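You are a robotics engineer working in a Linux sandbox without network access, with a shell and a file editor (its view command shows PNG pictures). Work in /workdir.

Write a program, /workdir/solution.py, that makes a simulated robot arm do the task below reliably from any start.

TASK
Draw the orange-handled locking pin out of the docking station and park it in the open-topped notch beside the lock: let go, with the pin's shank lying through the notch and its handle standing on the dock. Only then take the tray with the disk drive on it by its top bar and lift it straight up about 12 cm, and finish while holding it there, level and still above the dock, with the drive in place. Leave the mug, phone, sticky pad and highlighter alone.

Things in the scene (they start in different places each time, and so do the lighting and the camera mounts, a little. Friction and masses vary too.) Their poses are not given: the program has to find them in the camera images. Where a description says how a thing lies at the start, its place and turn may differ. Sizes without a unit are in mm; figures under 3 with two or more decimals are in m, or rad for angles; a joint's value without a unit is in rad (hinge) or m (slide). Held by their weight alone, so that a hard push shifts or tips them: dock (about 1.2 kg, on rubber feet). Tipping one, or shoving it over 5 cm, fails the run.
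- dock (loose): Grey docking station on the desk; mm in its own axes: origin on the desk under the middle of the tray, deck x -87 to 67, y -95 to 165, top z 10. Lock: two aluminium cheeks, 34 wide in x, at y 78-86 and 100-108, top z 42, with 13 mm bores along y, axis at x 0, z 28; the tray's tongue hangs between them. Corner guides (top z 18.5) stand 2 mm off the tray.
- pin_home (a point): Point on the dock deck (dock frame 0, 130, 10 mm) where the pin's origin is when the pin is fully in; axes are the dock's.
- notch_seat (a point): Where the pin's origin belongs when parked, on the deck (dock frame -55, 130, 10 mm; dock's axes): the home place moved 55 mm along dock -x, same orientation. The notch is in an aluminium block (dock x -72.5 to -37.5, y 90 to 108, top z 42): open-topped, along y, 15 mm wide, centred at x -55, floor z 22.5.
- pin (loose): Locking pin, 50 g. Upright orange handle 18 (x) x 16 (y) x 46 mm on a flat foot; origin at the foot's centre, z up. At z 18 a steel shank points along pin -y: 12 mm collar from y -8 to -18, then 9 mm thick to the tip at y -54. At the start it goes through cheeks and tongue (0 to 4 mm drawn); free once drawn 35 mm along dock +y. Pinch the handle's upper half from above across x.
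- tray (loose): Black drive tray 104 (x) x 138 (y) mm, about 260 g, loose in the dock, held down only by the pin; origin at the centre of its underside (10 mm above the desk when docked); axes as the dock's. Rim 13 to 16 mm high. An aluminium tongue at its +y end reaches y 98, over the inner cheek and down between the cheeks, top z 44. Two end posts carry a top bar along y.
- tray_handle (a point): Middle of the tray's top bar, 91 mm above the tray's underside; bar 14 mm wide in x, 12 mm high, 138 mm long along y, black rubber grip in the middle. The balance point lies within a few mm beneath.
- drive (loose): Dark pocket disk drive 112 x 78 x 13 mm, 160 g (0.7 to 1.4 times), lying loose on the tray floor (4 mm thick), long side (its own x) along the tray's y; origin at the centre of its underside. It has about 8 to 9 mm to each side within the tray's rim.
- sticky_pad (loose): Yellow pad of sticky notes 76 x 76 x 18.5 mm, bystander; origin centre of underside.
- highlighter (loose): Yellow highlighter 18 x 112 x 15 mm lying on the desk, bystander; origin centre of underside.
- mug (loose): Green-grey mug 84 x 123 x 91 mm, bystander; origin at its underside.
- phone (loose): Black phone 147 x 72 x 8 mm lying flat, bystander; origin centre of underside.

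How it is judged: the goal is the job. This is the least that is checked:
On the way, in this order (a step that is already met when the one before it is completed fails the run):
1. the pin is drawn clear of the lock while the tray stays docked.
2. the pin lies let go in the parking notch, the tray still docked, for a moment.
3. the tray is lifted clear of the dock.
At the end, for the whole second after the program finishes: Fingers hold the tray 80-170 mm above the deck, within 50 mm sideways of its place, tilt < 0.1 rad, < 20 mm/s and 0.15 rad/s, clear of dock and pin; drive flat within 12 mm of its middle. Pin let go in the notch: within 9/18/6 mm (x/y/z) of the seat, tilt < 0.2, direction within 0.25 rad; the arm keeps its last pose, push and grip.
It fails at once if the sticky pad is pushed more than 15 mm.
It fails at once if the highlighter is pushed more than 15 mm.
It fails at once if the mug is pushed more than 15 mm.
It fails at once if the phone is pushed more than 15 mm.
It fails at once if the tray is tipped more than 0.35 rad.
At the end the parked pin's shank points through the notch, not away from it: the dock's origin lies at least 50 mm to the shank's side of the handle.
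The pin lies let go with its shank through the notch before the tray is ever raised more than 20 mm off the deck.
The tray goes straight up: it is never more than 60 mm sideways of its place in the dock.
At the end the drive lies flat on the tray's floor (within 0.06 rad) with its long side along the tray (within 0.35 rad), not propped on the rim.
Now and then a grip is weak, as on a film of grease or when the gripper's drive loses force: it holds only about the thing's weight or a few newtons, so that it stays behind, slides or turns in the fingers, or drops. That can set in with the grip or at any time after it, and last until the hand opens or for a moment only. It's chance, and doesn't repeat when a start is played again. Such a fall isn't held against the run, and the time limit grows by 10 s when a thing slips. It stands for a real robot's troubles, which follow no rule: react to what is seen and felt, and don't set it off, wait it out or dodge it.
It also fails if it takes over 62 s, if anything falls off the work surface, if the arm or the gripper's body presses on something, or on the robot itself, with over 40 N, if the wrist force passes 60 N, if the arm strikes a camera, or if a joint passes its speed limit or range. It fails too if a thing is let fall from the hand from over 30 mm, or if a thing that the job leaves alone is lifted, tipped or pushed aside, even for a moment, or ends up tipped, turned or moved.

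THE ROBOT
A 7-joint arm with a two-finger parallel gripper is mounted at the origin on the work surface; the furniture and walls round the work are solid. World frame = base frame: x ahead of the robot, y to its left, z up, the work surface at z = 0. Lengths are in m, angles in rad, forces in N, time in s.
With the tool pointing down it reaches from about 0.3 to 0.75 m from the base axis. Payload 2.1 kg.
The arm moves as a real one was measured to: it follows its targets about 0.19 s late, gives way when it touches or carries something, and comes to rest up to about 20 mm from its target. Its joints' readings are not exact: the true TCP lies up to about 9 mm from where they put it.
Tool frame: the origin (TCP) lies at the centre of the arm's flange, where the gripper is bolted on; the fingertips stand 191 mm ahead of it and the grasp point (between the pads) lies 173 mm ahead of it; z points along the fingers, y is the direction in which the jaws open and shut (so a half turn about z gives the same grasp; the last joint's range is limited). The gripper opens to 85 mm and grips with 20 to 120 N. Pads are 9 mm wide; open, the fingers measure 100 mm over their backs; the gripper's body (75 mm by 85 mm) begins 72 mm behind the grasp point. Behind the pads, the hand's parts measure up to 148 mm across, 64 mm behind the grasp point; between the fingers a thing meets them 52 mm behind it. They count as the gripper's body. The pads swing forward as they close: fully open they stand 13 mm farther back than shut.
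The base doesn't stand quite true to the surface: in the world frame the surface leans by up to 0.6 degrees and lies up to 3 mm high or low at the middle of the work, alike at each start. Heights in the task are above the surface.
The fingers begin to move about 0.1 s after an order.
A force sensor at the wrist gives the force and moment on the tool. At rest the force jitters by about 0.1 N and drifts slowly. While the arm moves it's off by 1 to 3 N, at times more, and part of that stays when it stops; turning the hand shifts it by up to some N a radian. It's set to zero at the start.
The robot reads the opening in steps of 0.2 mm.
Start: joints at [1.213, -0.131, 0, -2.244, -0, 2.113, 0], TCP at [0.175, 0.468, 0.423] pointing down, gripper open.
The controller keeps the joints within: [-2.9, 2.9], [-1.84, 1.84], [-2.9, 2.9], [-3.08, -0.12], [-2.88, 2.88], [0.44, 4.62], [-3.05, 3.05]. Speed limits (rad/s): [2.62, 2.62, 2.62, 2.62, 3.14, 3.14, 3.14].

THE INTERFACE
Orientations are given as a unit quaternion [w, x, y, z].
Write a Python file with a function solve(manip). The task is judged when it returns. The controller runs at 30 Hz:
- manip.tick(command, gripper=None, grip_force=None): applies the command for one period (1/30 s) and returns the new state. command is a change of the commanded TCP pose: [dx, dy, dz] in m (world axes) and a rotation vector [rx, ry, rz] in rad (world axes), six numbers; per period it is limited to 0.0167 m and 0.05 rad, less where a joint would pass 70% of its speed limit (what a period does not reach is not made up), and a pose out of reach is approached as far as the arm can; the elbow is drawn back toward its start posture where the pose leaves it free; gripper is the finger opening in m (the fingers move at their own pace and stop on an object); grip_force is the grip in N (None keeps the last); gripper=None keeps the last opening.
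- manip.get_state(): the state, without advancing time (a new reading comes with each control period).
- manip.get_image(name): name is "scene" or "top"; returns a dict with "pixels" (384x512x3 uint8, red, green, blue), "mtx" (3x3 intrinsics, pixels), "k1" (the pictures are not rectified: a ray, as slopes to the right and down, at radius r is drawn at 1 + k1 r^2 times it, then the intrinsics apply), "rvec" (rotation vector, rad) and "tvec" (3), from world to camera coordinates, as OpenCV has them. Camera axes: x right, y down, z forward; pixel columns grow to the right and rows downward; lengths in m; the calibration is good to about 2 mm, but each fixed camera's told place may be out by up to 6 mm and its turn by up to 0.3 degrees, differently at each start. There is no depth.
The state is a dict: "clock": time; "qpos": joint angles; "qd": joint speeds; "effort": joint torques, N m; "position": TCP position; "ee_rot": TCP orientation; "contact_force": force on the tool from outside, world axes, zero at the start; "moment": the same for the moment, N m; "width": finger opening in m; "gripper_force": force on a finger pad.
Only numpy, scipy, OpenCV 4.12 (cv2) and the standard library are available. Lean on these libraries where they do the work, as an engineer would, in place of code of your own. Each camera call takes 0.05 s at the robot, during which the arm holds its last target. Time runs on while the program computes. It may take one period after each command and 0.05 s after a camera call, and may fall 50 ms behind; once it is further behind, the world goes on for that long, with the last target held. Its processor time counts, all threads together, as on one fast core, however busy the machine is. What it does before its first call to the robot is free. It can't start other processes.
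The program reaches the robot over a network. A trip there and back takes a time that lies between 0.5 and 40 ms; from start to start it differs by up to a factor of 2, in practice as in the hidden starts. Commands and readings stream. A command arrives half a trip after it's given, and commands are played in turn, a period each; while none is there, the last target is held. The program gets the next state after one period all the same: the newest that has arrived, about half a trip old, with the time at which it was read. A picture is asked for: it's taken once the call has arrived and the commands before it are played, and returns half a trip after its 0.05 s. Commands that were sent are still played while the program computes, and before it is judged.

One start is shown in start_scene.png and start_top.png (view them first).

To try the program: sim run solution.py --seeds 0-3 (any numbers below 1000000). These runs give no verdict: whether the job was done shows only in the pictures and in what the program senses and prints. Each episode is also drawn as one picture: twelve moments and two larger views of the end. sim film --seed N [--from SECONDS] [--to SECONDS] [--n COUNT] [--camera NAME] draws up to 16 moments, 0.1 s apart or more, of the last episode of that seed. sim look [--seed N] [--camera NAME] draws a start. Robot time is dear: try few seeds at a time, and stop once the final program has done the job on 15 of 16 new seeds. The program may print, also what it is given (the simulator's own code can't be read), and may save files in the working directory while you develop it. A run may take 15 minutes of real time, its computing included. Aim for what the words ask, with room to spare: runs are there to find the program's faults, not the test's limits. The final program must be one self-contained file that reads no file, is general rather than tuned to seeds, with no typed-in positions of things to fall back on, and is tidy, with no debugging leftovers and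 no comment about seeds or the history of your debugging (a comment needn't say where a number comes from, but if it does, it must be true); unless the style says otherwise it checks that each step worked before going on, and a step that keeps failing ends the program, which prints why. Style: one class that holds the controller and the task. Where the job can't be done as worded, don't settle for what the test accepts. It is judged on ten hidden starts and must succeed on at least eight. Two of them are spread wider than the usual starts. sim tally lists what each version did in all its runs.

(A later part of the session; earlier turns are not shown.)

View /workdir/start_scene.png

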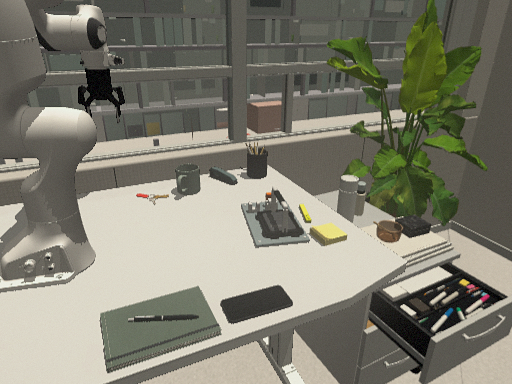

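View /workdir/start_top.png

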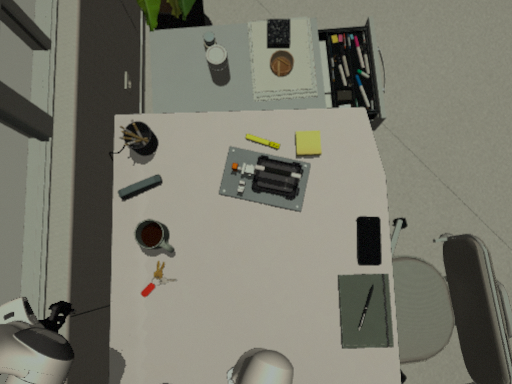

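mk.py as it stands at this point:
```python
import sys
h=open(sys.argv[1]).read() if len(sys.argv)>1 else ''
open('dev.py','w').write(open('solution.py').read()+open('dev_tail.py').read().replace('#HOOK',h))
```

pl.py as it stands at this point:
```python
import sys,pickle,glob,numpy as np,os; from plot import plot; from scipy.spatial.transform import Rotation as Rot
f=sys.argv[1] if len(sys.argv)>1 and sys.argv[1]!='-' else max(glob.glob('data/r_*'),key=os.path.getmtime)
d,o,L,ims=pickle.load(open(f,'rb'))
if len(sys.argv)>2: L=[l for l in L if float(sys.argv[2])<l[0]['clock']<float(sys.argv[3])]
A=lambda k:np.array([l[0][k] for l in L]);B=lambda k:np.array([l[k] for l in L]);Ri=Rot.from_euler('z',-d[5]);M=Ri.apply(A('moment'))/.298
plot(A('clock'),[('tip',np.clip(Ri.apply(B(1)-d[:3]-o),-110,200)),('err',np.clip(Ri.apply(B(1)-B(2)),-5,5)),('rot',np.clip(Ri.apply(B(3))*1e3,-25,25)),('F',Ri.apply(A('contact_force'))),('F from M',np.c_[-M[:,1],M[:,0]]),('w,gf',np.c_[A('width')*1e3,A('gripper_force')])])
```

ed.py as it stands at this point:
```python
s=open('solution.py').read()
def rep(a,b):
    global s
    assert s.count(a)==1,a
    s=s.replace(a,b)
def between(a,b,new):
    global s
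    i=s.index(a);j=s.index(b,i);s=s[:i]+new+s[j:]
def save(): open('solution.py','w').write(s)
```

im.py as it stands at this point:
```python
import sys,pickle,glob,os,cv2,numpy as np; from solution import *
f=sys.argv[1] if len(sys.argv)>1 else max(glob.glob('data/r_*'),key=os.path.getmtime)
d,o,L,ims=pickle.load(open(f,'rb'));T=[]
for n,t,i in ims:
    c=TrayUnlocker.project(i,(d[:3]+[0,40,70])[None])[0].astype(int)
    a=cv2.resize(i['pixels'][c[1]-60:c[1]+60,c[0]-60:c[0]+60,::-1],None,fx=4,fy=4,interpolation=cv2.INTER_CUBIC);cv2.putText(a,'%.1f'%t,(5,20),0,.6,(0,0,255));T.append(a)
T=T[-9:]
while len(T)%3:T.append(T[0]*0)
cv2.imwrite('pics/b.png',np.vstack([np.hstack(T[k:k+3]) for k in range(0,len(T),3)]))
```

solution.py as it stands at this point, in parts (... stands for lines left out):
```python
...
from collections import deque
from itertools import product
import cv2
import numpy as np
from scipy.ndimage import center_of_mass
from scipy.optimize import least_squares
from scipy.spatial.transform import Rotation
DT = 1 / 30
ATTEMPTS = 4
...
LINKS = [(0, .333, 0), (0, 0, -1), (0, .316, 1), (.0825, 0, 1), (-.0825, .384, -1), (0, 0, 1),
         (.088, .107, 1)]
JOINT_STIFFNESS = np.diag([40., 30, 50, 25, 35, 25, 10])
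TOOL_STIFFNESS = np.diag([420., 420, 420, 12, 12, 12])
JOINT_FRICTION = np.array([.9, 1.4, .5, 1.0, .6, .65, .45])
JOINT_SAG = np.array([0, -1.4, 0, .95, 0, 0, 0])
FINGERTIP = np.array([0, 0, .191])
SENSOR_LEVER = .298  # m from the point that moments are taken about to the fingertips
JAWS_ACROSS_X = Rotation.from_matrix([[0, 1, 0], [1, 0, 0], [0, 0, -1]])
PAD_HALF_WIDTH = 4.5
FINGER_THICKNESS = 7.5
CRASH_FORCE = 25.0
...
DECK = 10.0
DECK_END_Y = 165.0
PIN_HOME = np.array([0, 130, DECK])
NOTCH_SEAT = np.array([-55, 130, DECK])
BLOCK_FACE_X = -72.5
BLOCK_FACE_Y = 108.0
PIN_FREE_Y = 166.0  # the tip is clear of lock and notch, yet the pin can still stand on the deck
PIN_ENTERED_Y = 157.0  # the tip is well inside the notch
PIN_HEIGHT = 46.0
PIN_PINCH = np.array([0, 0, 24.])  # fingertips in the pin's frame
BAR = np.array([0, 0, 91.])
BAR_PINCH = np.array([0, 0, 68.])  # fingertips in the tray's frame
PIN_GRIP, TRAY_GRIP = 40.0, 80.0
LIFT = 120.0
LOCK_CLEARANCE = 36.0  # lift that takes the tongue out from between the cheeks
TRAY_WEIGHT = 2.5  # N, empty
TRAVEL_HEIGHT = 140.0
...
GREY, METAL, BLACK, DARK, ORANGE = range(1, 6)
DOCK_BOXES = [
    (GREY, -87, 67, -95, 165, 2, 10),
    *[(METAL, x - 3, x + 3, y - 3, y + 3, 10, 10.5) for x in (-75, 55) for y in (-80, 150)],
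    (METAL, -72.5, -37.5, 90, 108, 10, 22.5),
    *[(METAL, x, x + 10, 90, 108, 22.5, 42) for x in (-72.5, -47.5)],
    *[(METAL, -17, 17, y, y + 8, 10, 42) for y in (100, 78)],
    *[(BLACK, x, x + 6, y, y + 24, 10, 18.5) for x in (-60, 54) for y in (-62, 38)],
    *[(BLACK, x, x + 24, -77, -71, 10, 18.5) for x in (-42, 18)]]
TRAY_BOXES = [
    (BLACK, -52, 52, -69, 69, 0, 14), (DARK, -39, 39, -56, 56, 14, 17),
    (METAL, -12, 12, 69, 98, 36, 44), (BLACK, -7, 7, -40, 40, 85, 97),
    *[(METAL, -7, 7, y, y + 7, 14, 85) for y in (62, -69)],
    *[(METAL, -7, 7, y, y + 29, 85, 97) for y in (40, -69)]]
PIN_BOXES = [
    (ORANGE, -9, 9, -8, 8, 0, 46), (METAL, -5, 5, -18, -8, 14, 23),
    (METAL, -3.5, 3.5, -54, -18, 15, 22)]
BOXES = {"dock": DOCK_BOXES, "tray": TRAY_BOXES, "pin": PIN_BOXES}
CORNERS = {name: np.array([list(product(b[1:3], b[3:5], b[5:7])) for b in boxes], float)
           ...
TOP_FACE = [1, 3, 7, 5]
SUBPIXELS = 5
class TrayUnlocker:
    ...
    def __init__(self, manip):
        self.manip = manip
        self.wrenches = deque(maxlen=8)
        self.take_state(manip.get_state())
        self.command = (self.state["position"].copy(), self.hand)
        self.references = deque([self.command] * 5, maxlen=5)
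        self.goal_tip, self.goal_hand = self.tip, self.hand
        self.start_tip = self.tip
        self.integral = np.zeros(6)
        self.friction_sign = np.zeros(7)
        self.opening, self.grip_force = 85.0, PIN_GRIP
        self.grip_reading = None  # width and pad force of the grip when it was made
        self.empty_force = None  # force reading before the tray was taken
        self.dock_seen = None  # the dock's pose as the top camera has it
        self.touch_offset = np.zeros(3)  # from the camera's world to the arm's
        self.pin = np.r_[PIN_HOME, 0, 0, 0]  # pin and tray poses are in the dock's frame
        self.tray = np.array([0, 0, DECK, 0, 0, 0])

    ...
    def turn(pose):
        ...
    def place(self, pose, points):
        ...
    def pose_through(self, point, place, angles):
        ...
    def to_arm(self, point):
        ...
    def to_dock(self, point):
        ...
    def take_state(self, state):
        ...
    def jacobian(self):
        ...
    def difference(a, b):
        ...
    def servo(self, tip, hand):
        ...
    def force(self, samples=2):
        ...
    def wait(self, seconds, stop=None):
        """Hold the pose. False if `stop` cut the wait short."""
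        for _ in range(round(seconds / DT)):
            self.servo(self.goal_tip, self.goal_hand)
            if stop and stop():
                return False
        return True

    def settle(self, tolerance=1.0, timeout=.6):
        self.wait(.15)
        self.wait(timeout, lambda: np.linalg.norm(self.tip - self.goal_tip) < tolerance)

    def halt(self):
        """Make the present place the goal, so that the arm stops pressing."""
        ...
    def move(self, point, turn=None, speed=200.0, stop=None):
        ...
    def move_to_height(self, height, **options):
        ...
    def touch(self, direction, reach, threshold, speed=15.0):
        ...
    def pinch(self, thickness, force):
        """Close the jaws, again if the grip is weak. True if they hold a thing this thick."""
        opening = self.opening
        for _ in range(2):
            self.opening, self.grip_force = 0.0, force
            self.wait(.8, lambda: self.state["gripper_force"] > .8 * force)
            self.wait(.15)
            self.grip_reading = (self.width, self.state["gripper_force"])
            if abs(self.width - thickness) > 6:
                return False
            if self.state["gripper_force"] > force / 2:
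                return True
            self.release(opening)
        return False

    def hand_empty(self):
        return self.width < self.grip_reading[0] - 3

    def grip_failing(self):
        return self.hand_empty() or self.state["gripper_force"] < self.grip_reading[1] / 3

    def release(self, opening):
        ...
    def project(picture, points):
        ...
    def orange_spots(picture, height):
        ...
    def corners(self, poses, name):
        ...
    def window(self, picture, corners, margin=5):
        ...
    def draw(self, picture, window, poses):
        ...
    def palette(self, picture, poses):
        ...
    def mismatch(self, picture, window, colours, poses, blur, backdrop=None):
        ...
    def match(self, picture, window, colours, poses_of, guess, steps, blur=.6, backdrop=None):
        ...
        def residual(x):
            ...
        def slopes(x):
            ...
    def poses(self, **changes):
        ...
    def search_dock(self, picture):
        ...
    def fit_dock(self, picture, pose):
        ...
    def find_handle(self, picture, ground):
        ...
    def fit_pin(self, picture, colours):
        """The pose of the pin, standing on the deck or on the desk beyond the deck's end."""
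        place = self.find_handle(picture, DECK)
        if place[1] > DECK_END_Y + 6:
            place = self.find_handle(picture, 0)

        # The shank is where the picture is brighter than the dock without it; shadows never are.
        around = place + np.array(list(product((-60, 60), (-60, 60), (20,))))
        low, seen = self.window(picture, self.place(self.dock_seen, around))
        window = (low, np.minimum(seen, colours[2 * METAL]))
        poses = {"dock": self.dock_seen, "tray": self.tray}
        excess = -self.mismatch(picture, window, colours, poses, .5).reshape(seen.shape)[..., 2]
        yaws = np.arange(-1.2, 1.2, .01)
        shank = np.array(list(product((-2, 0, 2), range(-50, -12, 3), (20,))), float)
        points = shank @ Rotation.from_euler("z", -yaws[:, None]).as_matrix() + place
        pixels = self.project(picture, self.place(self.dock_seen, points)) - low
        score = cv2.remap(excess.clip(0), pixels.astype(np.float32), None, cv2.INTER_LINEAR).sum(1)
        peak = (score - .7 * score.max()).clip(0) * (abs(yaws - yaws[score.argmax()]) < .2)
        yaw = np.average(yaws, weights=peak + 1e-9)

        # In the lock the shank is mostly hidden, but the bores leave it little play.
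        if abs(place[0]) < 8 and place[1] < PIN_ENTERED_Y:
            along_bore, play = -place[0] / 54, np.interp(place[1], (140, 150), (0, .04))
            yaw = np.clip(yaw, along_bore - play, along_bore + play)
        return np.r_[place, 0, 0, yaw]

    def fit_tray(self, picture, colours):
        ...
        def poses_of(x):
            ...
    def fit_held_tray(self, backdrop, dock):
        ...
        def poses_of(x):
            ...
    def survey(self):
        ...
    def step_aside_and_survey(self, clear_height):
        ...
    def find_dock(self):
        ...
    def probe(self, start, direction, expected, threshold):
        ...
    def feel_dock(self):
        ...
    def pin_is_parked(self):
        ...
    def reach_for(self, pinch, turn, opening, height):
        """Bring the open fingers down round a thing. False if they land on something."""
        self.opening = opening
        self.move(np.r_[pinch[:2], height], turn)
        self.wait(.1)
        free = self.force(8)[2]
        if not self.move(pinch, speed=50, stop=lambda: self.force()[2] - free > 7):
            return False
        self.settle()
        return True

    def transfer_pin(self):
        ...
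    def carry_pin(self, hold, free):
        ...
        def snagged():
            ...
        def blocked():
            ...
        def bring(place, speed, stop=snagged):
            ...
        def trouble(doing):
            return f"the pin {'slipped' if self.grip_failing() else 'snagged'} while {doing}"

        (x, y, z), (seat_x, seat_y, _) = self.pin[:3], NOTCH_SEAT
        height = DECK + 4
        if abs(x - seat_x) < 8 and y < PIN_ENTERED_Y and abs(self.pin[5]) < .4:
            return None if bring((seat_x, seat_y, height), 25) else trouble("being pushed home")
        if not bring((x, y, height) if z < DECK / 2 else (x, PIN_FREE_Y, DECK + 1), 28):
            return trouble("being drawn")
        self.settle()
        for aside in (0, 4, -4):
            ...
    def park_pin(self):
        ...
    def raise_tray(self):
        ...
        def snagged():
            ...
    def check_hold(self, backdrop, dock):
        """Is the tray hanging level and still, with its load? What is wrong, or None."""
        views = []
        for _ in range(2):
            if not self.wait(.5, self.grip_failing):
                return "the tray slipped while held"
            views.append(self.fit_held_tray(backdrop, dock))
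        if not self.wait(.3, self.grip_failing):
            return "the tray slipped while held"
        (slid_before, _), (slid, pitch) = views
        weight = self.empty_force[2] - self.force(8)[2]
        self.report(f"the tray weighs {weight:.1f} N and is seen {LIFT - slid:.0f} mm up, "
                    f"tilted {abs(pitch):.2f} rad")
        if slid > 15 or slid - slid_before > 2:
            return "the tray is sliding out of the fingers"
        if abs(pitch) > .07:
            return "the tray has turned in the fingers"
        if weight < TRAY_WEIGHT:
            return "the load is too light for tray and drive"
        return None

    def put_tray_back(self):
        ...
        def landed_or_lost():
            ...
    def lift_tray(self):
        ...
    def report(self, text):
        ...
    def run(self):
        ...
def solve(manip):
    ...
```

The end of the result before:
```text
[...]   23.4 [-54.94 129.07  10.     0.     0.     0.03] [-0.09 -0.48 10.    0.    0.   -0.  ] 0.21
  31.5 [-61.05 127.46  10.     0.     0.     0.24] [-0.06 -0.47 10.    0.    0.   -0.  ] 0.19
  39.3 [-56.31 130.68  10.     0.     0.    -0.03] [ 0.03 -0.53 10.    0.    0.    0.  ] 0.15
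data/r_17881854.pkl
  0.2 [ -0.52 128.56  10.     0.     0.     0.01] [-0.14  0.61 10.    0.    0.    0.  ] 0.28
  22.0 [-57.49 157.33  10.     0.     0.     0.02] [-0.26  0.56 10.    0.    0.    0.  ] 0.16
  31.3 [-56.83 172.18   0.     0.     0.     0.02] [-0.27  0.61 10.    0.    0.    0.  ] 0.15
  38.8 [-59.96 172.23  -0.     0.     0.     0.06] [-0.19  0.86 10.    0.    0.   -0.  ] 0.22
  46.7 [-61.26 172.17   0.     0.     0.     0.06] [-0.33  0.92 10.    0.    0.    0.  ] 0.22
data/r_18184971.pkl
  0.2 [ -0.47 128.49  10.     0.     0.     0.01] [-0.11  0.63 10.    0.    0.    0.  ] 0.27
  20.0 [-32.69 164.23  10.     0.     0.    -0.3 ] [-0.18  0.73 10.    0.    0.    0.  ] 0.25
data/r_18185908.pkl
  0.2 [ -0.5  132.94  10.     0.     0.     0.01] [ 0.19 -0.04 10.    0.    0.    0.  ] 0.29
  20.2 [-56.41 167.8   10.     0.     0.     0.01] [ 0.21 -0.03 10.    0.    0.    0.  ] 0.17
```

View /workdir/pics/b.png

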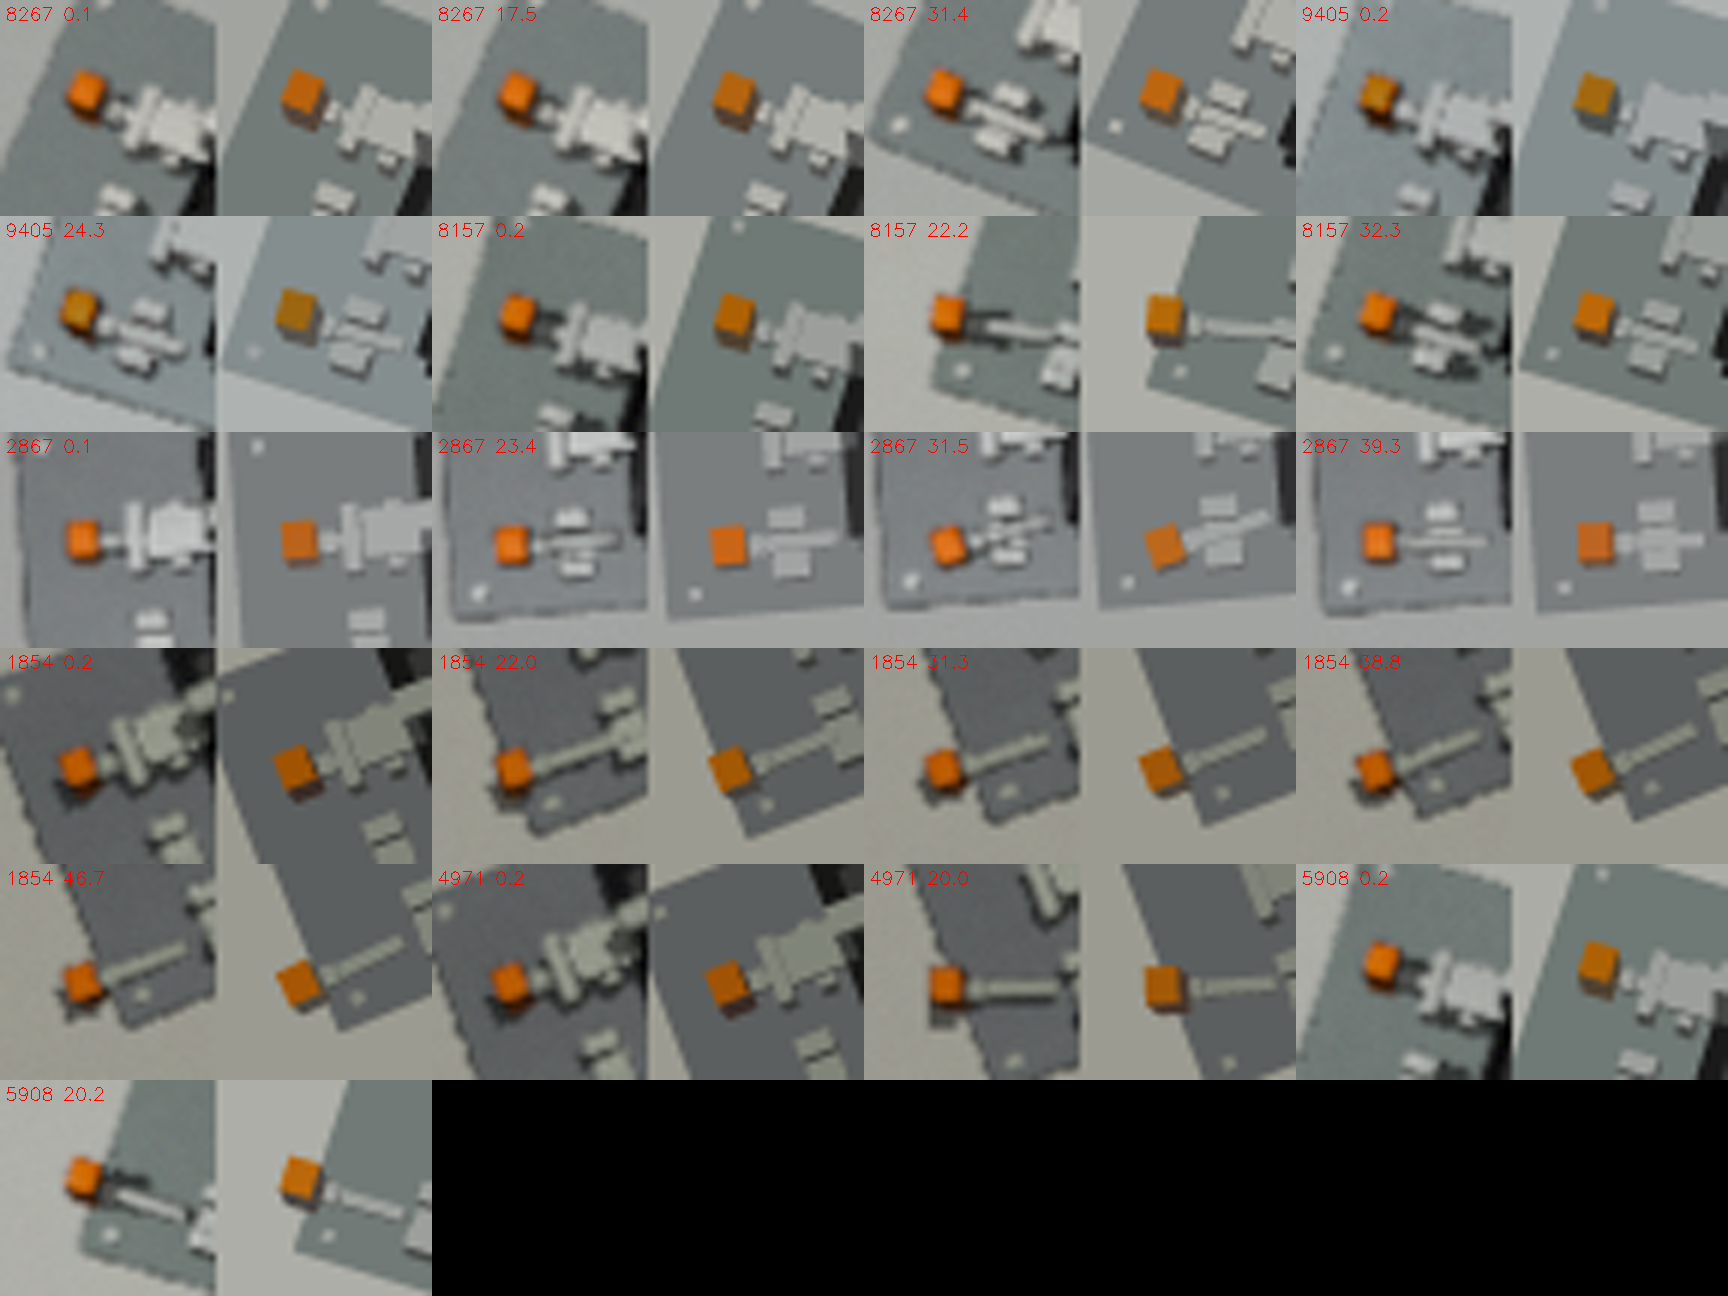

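```bash
cd /workdir; sed -i 's/^PIN_HEIGHT = 46.0/SPOT_HEIGHT = 43.0  # above the foot, of the middle of what the top camera sees of the handle/; s/PIN_HEIGHT/SPOT_HEIGHT/g; s/DECK_END_Y + 6:/DECK_END_Y + 5.5:/' solution.py; python3 mk.py; sim run dev.py --seeds 1,5,6,7 | tee o.txt; python3 pl.py $(grep -m1 -o 'data/r.*pkl' o.txt)
```

View /workdir/pics/a.png

```text
seed 1: ran (41.71 s, 1.06 s of it while the program computed)
  peaks (forces smoothed over 0.04 s; joint_speed as a share of its limit): {'wrist_N': 9.08, 'joint_speed': 0.47}
  printed:
    0.0 survey dock [567.31  37.37] 0.357 pin [  0.14 128.71  10.     0.     0.    -0.  ] tray [-0.08  0.55 10.    0.    0.    0.  ] cpu 0.29
    offset [ 9.28 -4.06  3.34]
    23.0 survey dock [567.39  37.33] 0.357 pin [-54.64 129.79  10.     0.     0.     0.04] tray [-0.19  0.65 10.    0.    0.    0.  ] cpu 0.33
     23.0 s: the pin is parked
     29.1 s: the tray slipped on the way up
    31.7 survey dock [566.59  37.45] 0.354 pin [-54.32 129.22  10.     0.     0.     0.04] tray [-1.06  1.39 10.    0.    0.   -0.  ] cpu 0.30
    held -0.7 -0.000 [ -0.53   0.28 197.75]
    held -1.0 -0.000 [ -0.4    0.14 197.93]
     40.4 s: the tray weighs 5.0 N and is seen 121 mm up, tilted 0.00 rad
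     40.4 s: done: holding the tray above the dock
    /workdir/data/r_18371666.pkl
seed 5: ran (32.47 s, 0.62 s of it while the program computed)
  peaks (forces smoothed over 0.04 s; joint_speed as a share of its limit): {'wrist_N': 9.44, 'joint_speed': 0.33}
  printed:
    0.0 survey dock [523.96 -33.31] -0.174 pin [ -0.44 132.53  10.     0.     0.     0.01] tray [ 0.09  0.11 10.    0.    0.    0.  ] cpu 0.22
    offset [7.84 3.07 3.38]
    22.4 survey dock [523.89 -33.36] -0.175 pin [-54.59 130.43  10.     0.     0.     0.02] tray [ 0.11  0.17 10.    0.    0.    0.  ] cpu 0.20
     22.4 s: the pin is parked
    held 0.5 -0.007 [ -0.78  -0.14 197.77]
    held 0.4 -0.008 [  0.51  -0.04 197.61]
     31.2 s: the tray weighs 4.4 N and is seen 120 mm up, tilted 0.01 rad
     31.2 s: done: holding the tray above the dock
    /workdir/data/r_18353089.pkl
seed 6: ran (32.29 s, 0.51 s of it while the program computed)
  peaks (forces smoothed over 0.04 s; joint_speed as a share of its limit): {'wrist_N': 9.28, 'joint_speed': 0.34}
  printed:
    0.0 survey dock [ 535.3  -134.87] -0.096 pin [  0.29 130.33  10.     0.     0.    -0.01] tray [-0.39  0.19 10.    0.    0.    0.  ] cpu 0.19
    offset [5.62 4.3  2.9 ]
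    22.2 survey dock [ 535.53 -135.03] -0.096 pin [-55.61 129.46  10.     0.     0.     0.05] tray [-0.55  0.34 10.    0.    0.   -0.  ] cpu 0.20
     22.2 s: the pin is parked
    held -1.3 -0.000 [ -0.6    0.07 197.79]
    held -1.4 -0.000 [ -0.27  -0.02 197.66]
     31.0 s: the tray weighs 4.7 N and is seen 121 mm up, tilted 0.00 rad
     31.0 s: done: holding the tray above the dock
    /workdir/data/r_18355012.pkl
seed 7: ran (32.5 s, 0.69 s of it while the program computed)
  peaks (forces smoothed over 0.04 s; joint_speed as a share of its limit): {'wrist_N': 10.17, 'joint_speed': 0.42}
  printed:
    0.0 survey dock [494.69   8.21] 0.268 pin [ -0.4  131.5   10.     0.     0.     0.01] tray [ 0.04 -0.14 10.    0.    0.   -0.  ] cpu 0.26
    offset [3.06 3.45 2.56]
    22.4 survey dock [494.65   8.04] 0.268 pin [-55.72 129.72  10.     0.     0.     0.05] tray [ 0.1  -0.02 10.    0.    0.   -0.  ] cpu 0.29
     22.4 s: the pin is parked
    held -0.1 -0.000 [ -0.43   0.05 197.26]
    held -0.2 0.008 [  0.36  -0.26 198.85]
     31.2 s: the tray weighs 4.4 N and is seen 120 mm up, tilted 0.01 rad
     31.2 s: done: holding the tray above the dock
    /workdir/data/r_18353838.pkl
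seed 1 drawn, picture: /workdir/pics/film_16_1.png
seed 5 drawn, picture: /workdir/pics/film_16_5.png
seed 6 drawn, picture: /workdir/pics/film_16_6.png
seed 7 drawn, picture: /workdir/pics/film_16_7.png
4 run
```

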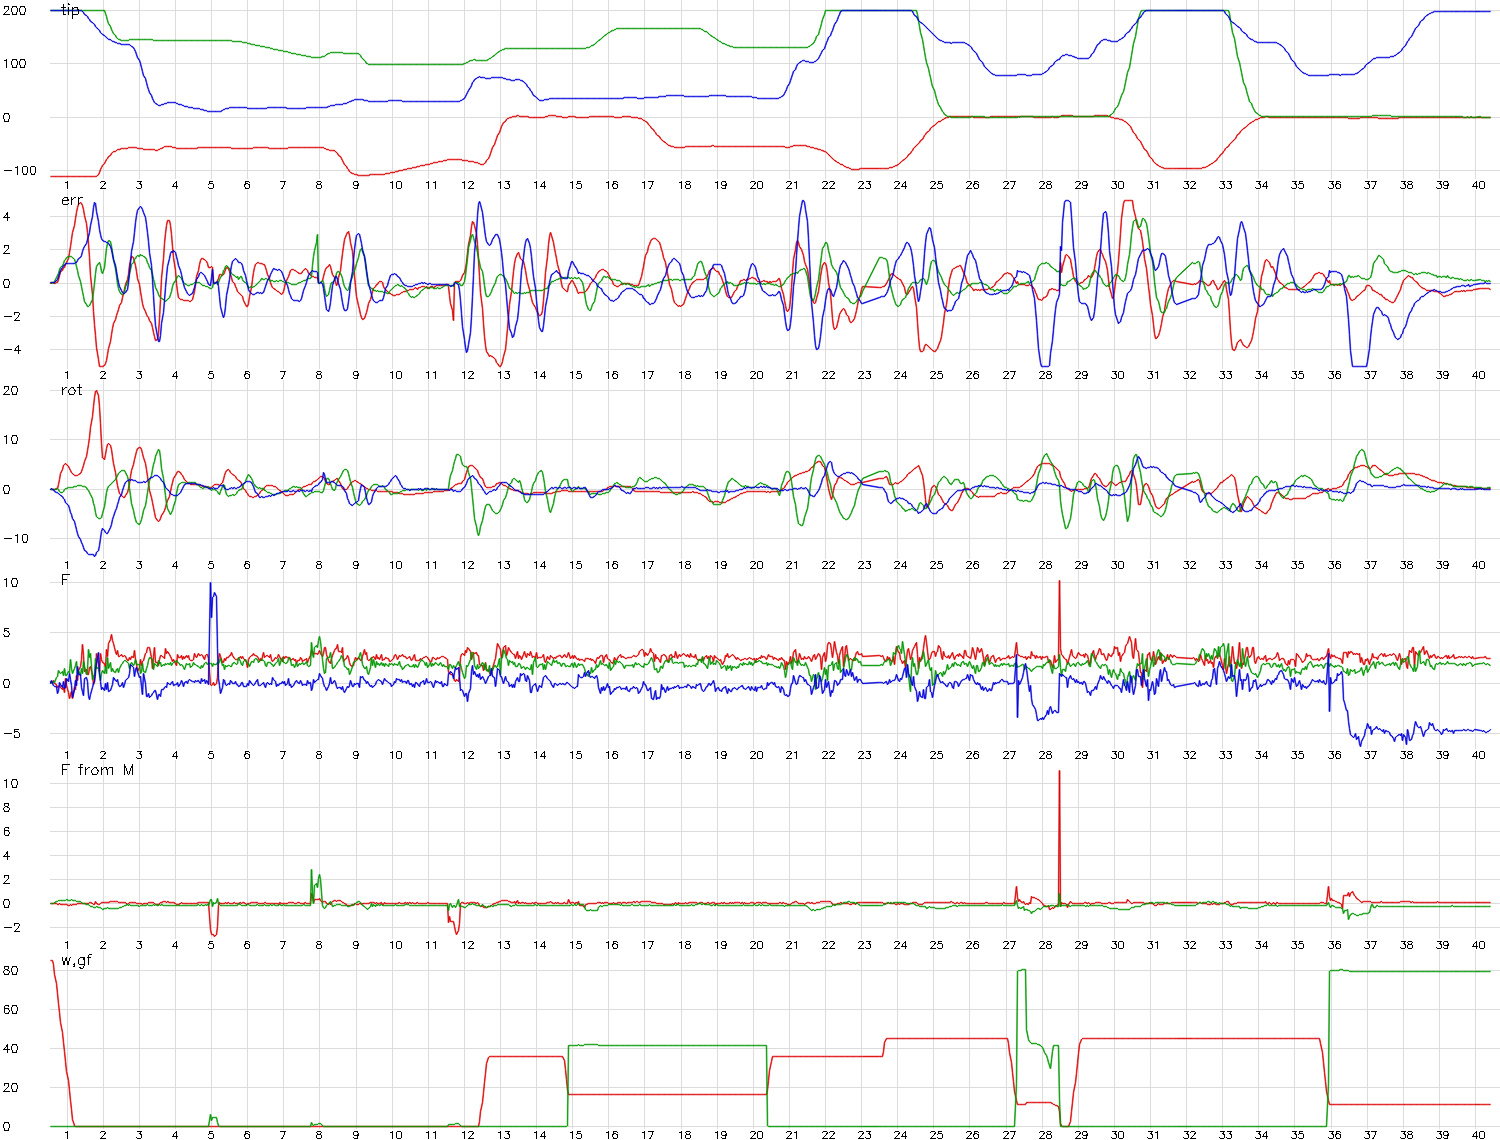

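```bash
cd /workdir; cat > e3.py <<'E'
from ed import *
between("    def settle(","    def halt(",'''    def settle(self, tolerance=1.2, timeout=.8):
        """Wait until the fingertips have stayed near their goal for a few periods."""
        misses = deque([np.inf], maxlen=6)

        def steady():
            misses.append(np.linalg.norm(self.tip - self.goal_tip))
            return max(misses) < tolerance

        self.wait(timeout, steady)

    def hold_still(self, seconds):
        """Leave the arm's target as it is. False if the grip fails meanwhile."""
        for _ in range(round(seconds / DT)):
            self.take_state(self.manip.tick(np.zeros(6)))
            if self.grip_failing():
                return False
        return True

''')
rep("self.wait(.5, self.grip_failing)","self.hold_still(.5)")
rep("self.wait(.3, self.grip_failing)","self.hold_still(.3)")
rep("        views = []\n","        self.settle()\n        views = []\n")
rep('''self.state["gripper_force"] < self.grip_reading[1] / 3''','''self.state["gripper_force"] < .7 * self.grip_force''')
rep("self.grip_reading[0] - 3","self.grip_width - 3")
rep('''self.grip_reading = (self.width, self.state["gripper_force"])''',"self.grip_width = self.width")
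rep('''if self.state["gripper_force"] > force / 2:''',"if not self.grip_failing():")
rep("self.grip_reading = None  # width and pad force of the grip when it was made","self.grip_width = None  # opening at which the grip was made")
save()
E
python3 e3.py
cat > h2.txt <<'E'
    done=()
    def carry_pin(s,*a):
        s.phase='pin'; r=super().carry_pin(*a); s.phase=None; return r
    def grip_failing(s):
        p=s.to_dock(s.tip)
        if getattr(s,'phase',0)=='pin' and 'pin' not in s.done and p[0]<-20 and s.dock_seen[5]>0:
            s.done+=('pin',); s.opening=22; s.wait(.4); print('INJECT pin'); return True
        if s.grip_force==80 and 'tray' not in s.done:
            if s.dock_seen[5]>0 and p[2]>160: s.done+=('tray',); print('INJECT weak'); return True
            if s.dock_seen[5]<0 and p[2]>(195 if s.dock_seen[1]>-100 else 140): s.done+=('tray',); s.opening=15; s.wait(.6); s.opening=0; s.wait(.3); print('INJECT drop'); return True
        return super().grip_failing()
E
python3 mk.py h2.txt;  sim run dev.py --seeds 5,6,7 | tee o.txt; python3 im.py $(grep -m1 -o 'data/r.*pkl' o.txt);python3 pl.py $(grep -o 'data/r.*pkl' o.txt|tail -1) 14 60
```

View /workdir/pics/b.png

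```text
seed 5: ran (43.77 s, 0.84 s of it while the program computed)
  peaks (forces smoothed over 0.04 s; joint_speed as a share of its limit): {'wrist_N': 9.43, 'joint_speed': 0.33}
  printed:
    0.0 survey dock [524.01 -33.27] -0.174 pin [ -0.39 132.48  10.     0.     0.     0.01] tray [ 0.06  0.07 10.    0.    0.    0.  ] cpu 0.24
    offset [7.86 3.05 3.39]
    22.4 survey dock [523.9  -33.37] -0.175 pin [-54.61 130.4   10.     0.     0.     0.01] tray [ 0.13  0.18 10.    0.    0.    0.  ] cpu 0.32
     22.4 s: the pin is parked
    INJECT drop
     31.0 s: the tray slipped on the way up
    33.4 survey dock [523.24 -33.11] -0.183 pin [-54.98 129.84  10.     0.     0.     0.02] tray [-0.34  0.41 10.    0.    0.   -0.02] cpu 0.23
    held 0.2 -0.006 [ -0.34  -0.13 197.33]
    held 0.1 -0.008 [ -0.29  -0.11 197.36]
     42.5 s: the tray weighs 4.1 N and is seen 120 mm up, tilted 0.01 rad
     42.5 s: done: holding the tray above the dock
    /workdir/data/r_18495353.pkl
seed 6: ran (50.91 s, 1.04 s of it while the program computed)
  peaks (forces smoothed over 0.04 s; joint_speed as a share of its limit): {'wrist_N': 9.78, 'joint_speed': 0.34}
  printed:
    0.0 survey dock [ 535.3  -134.87] -0.096 pin [  0.29 130.33  10.     0.     0.    -0.01] tray [-0.39  0.19 10.    0.    0.    0.  ] cpu 0.23
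    offset [5.67 4.3  2.83]
    22.6 survey dock [ 535.64 -135.01] -0.094 pin [-55.37 129.7   10.     0.     0.     0.04] tray [-0.59  0.25 10.    0.    0.   -0.  ] cpu 0.19
     22.6 s: the pin is parked
    INJECT drop
     30.5 s: the tray slipped on the way up
    32.9 survey dock [ 535.69 -134.48] -0.091 pin [-54.86 128.92  10.     0.     0.     0.04] tray [ 1.92  1.   13.97  0.   -0.07  0.02] cpu 0.25
     37.9 s: the tray slipped on the way up
    40.8 survey dock [ 535.6  -135.09] -0.094 pin [-55.21 129.35  10.     0.     0.     0.05] tray [ 2.09  0.36 13.68  0.   -0.07  0.02] cpu 0.18
    held -2.1 -0.013 [ -0.4    0.11 197.56]
    held -2.2 -0.013 [ -0.4    0.08 197.55]
     49.6 s: the tray weighs 4.7 N and is seen 122 mm up, tilted 0.01 rad
     49.6 s: done: holding the tray above the dock
    /workdir/data/r_18509497.pkl
seed 7: ran (52.99 s, 1.12 s of it while the program computed)
  peaks (forces smoothed over 0.04 s; joint_speed as a share of its limit): {'wrist_N': 10.2, 'joint_speed': 0.42}
  printed:
    0.0 survey dock [494.71   8.08] 0.268 pin [ -0.4  131.68  10.     0.     0.     0.01] tray [-0.01 -0.1  10.    0.    0.   -0.  ] cpu 0.29
    offset [3.03 3.53 2.55]
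    INJECT pin
    20.1 survey dock [494.8    7.97] 0.267 pin [-32.53 165.89  10.     0.     0.     0.05] tray [-0.02  0.02 10.    0.    0.   -0.  ] cpu 0.26
     20.1 s: the pin slipped while being carried
    30.9 survey dock [494.82   8.18] 0.269 pin [-54.65 130.11  10.     0.     0.     0.  ] tray [-0.04 -0.05 10.    0.    0.   -0.  ] cpu 0.25
     30.9 s: the pin is parked
    INJECT weak
     39.7 s: the tray snagged on the way up
    42.5 survey dock [495.78   8.23] 0.27 pin [-55.35 130.39  10.     0.     0.     0.  ] tray [ 0.86 -0.07 10.    0.    0.   -0.  ] cpu 0.22
    held -0.9 0.007 [  0.71  -0.36 196.21]
    held -1.1 -0.000 [  0.69  -0.44 196.22]
     51.7 s: the tray weighs 4.3 N and is seen 121 mm up, tilted 0.00 rad
     51.7 s: done: holding the tray above the dock
    /workdir/data/r_18508932.pkl
seed 5 drawn, picture: /workdir/pics/film_19_5.png
seed 6 drawn, picture: /workdir/pics/film_19_6.png
seed 7 drawn, picture: /workdir/pics/film_19_7.png
3 run
```

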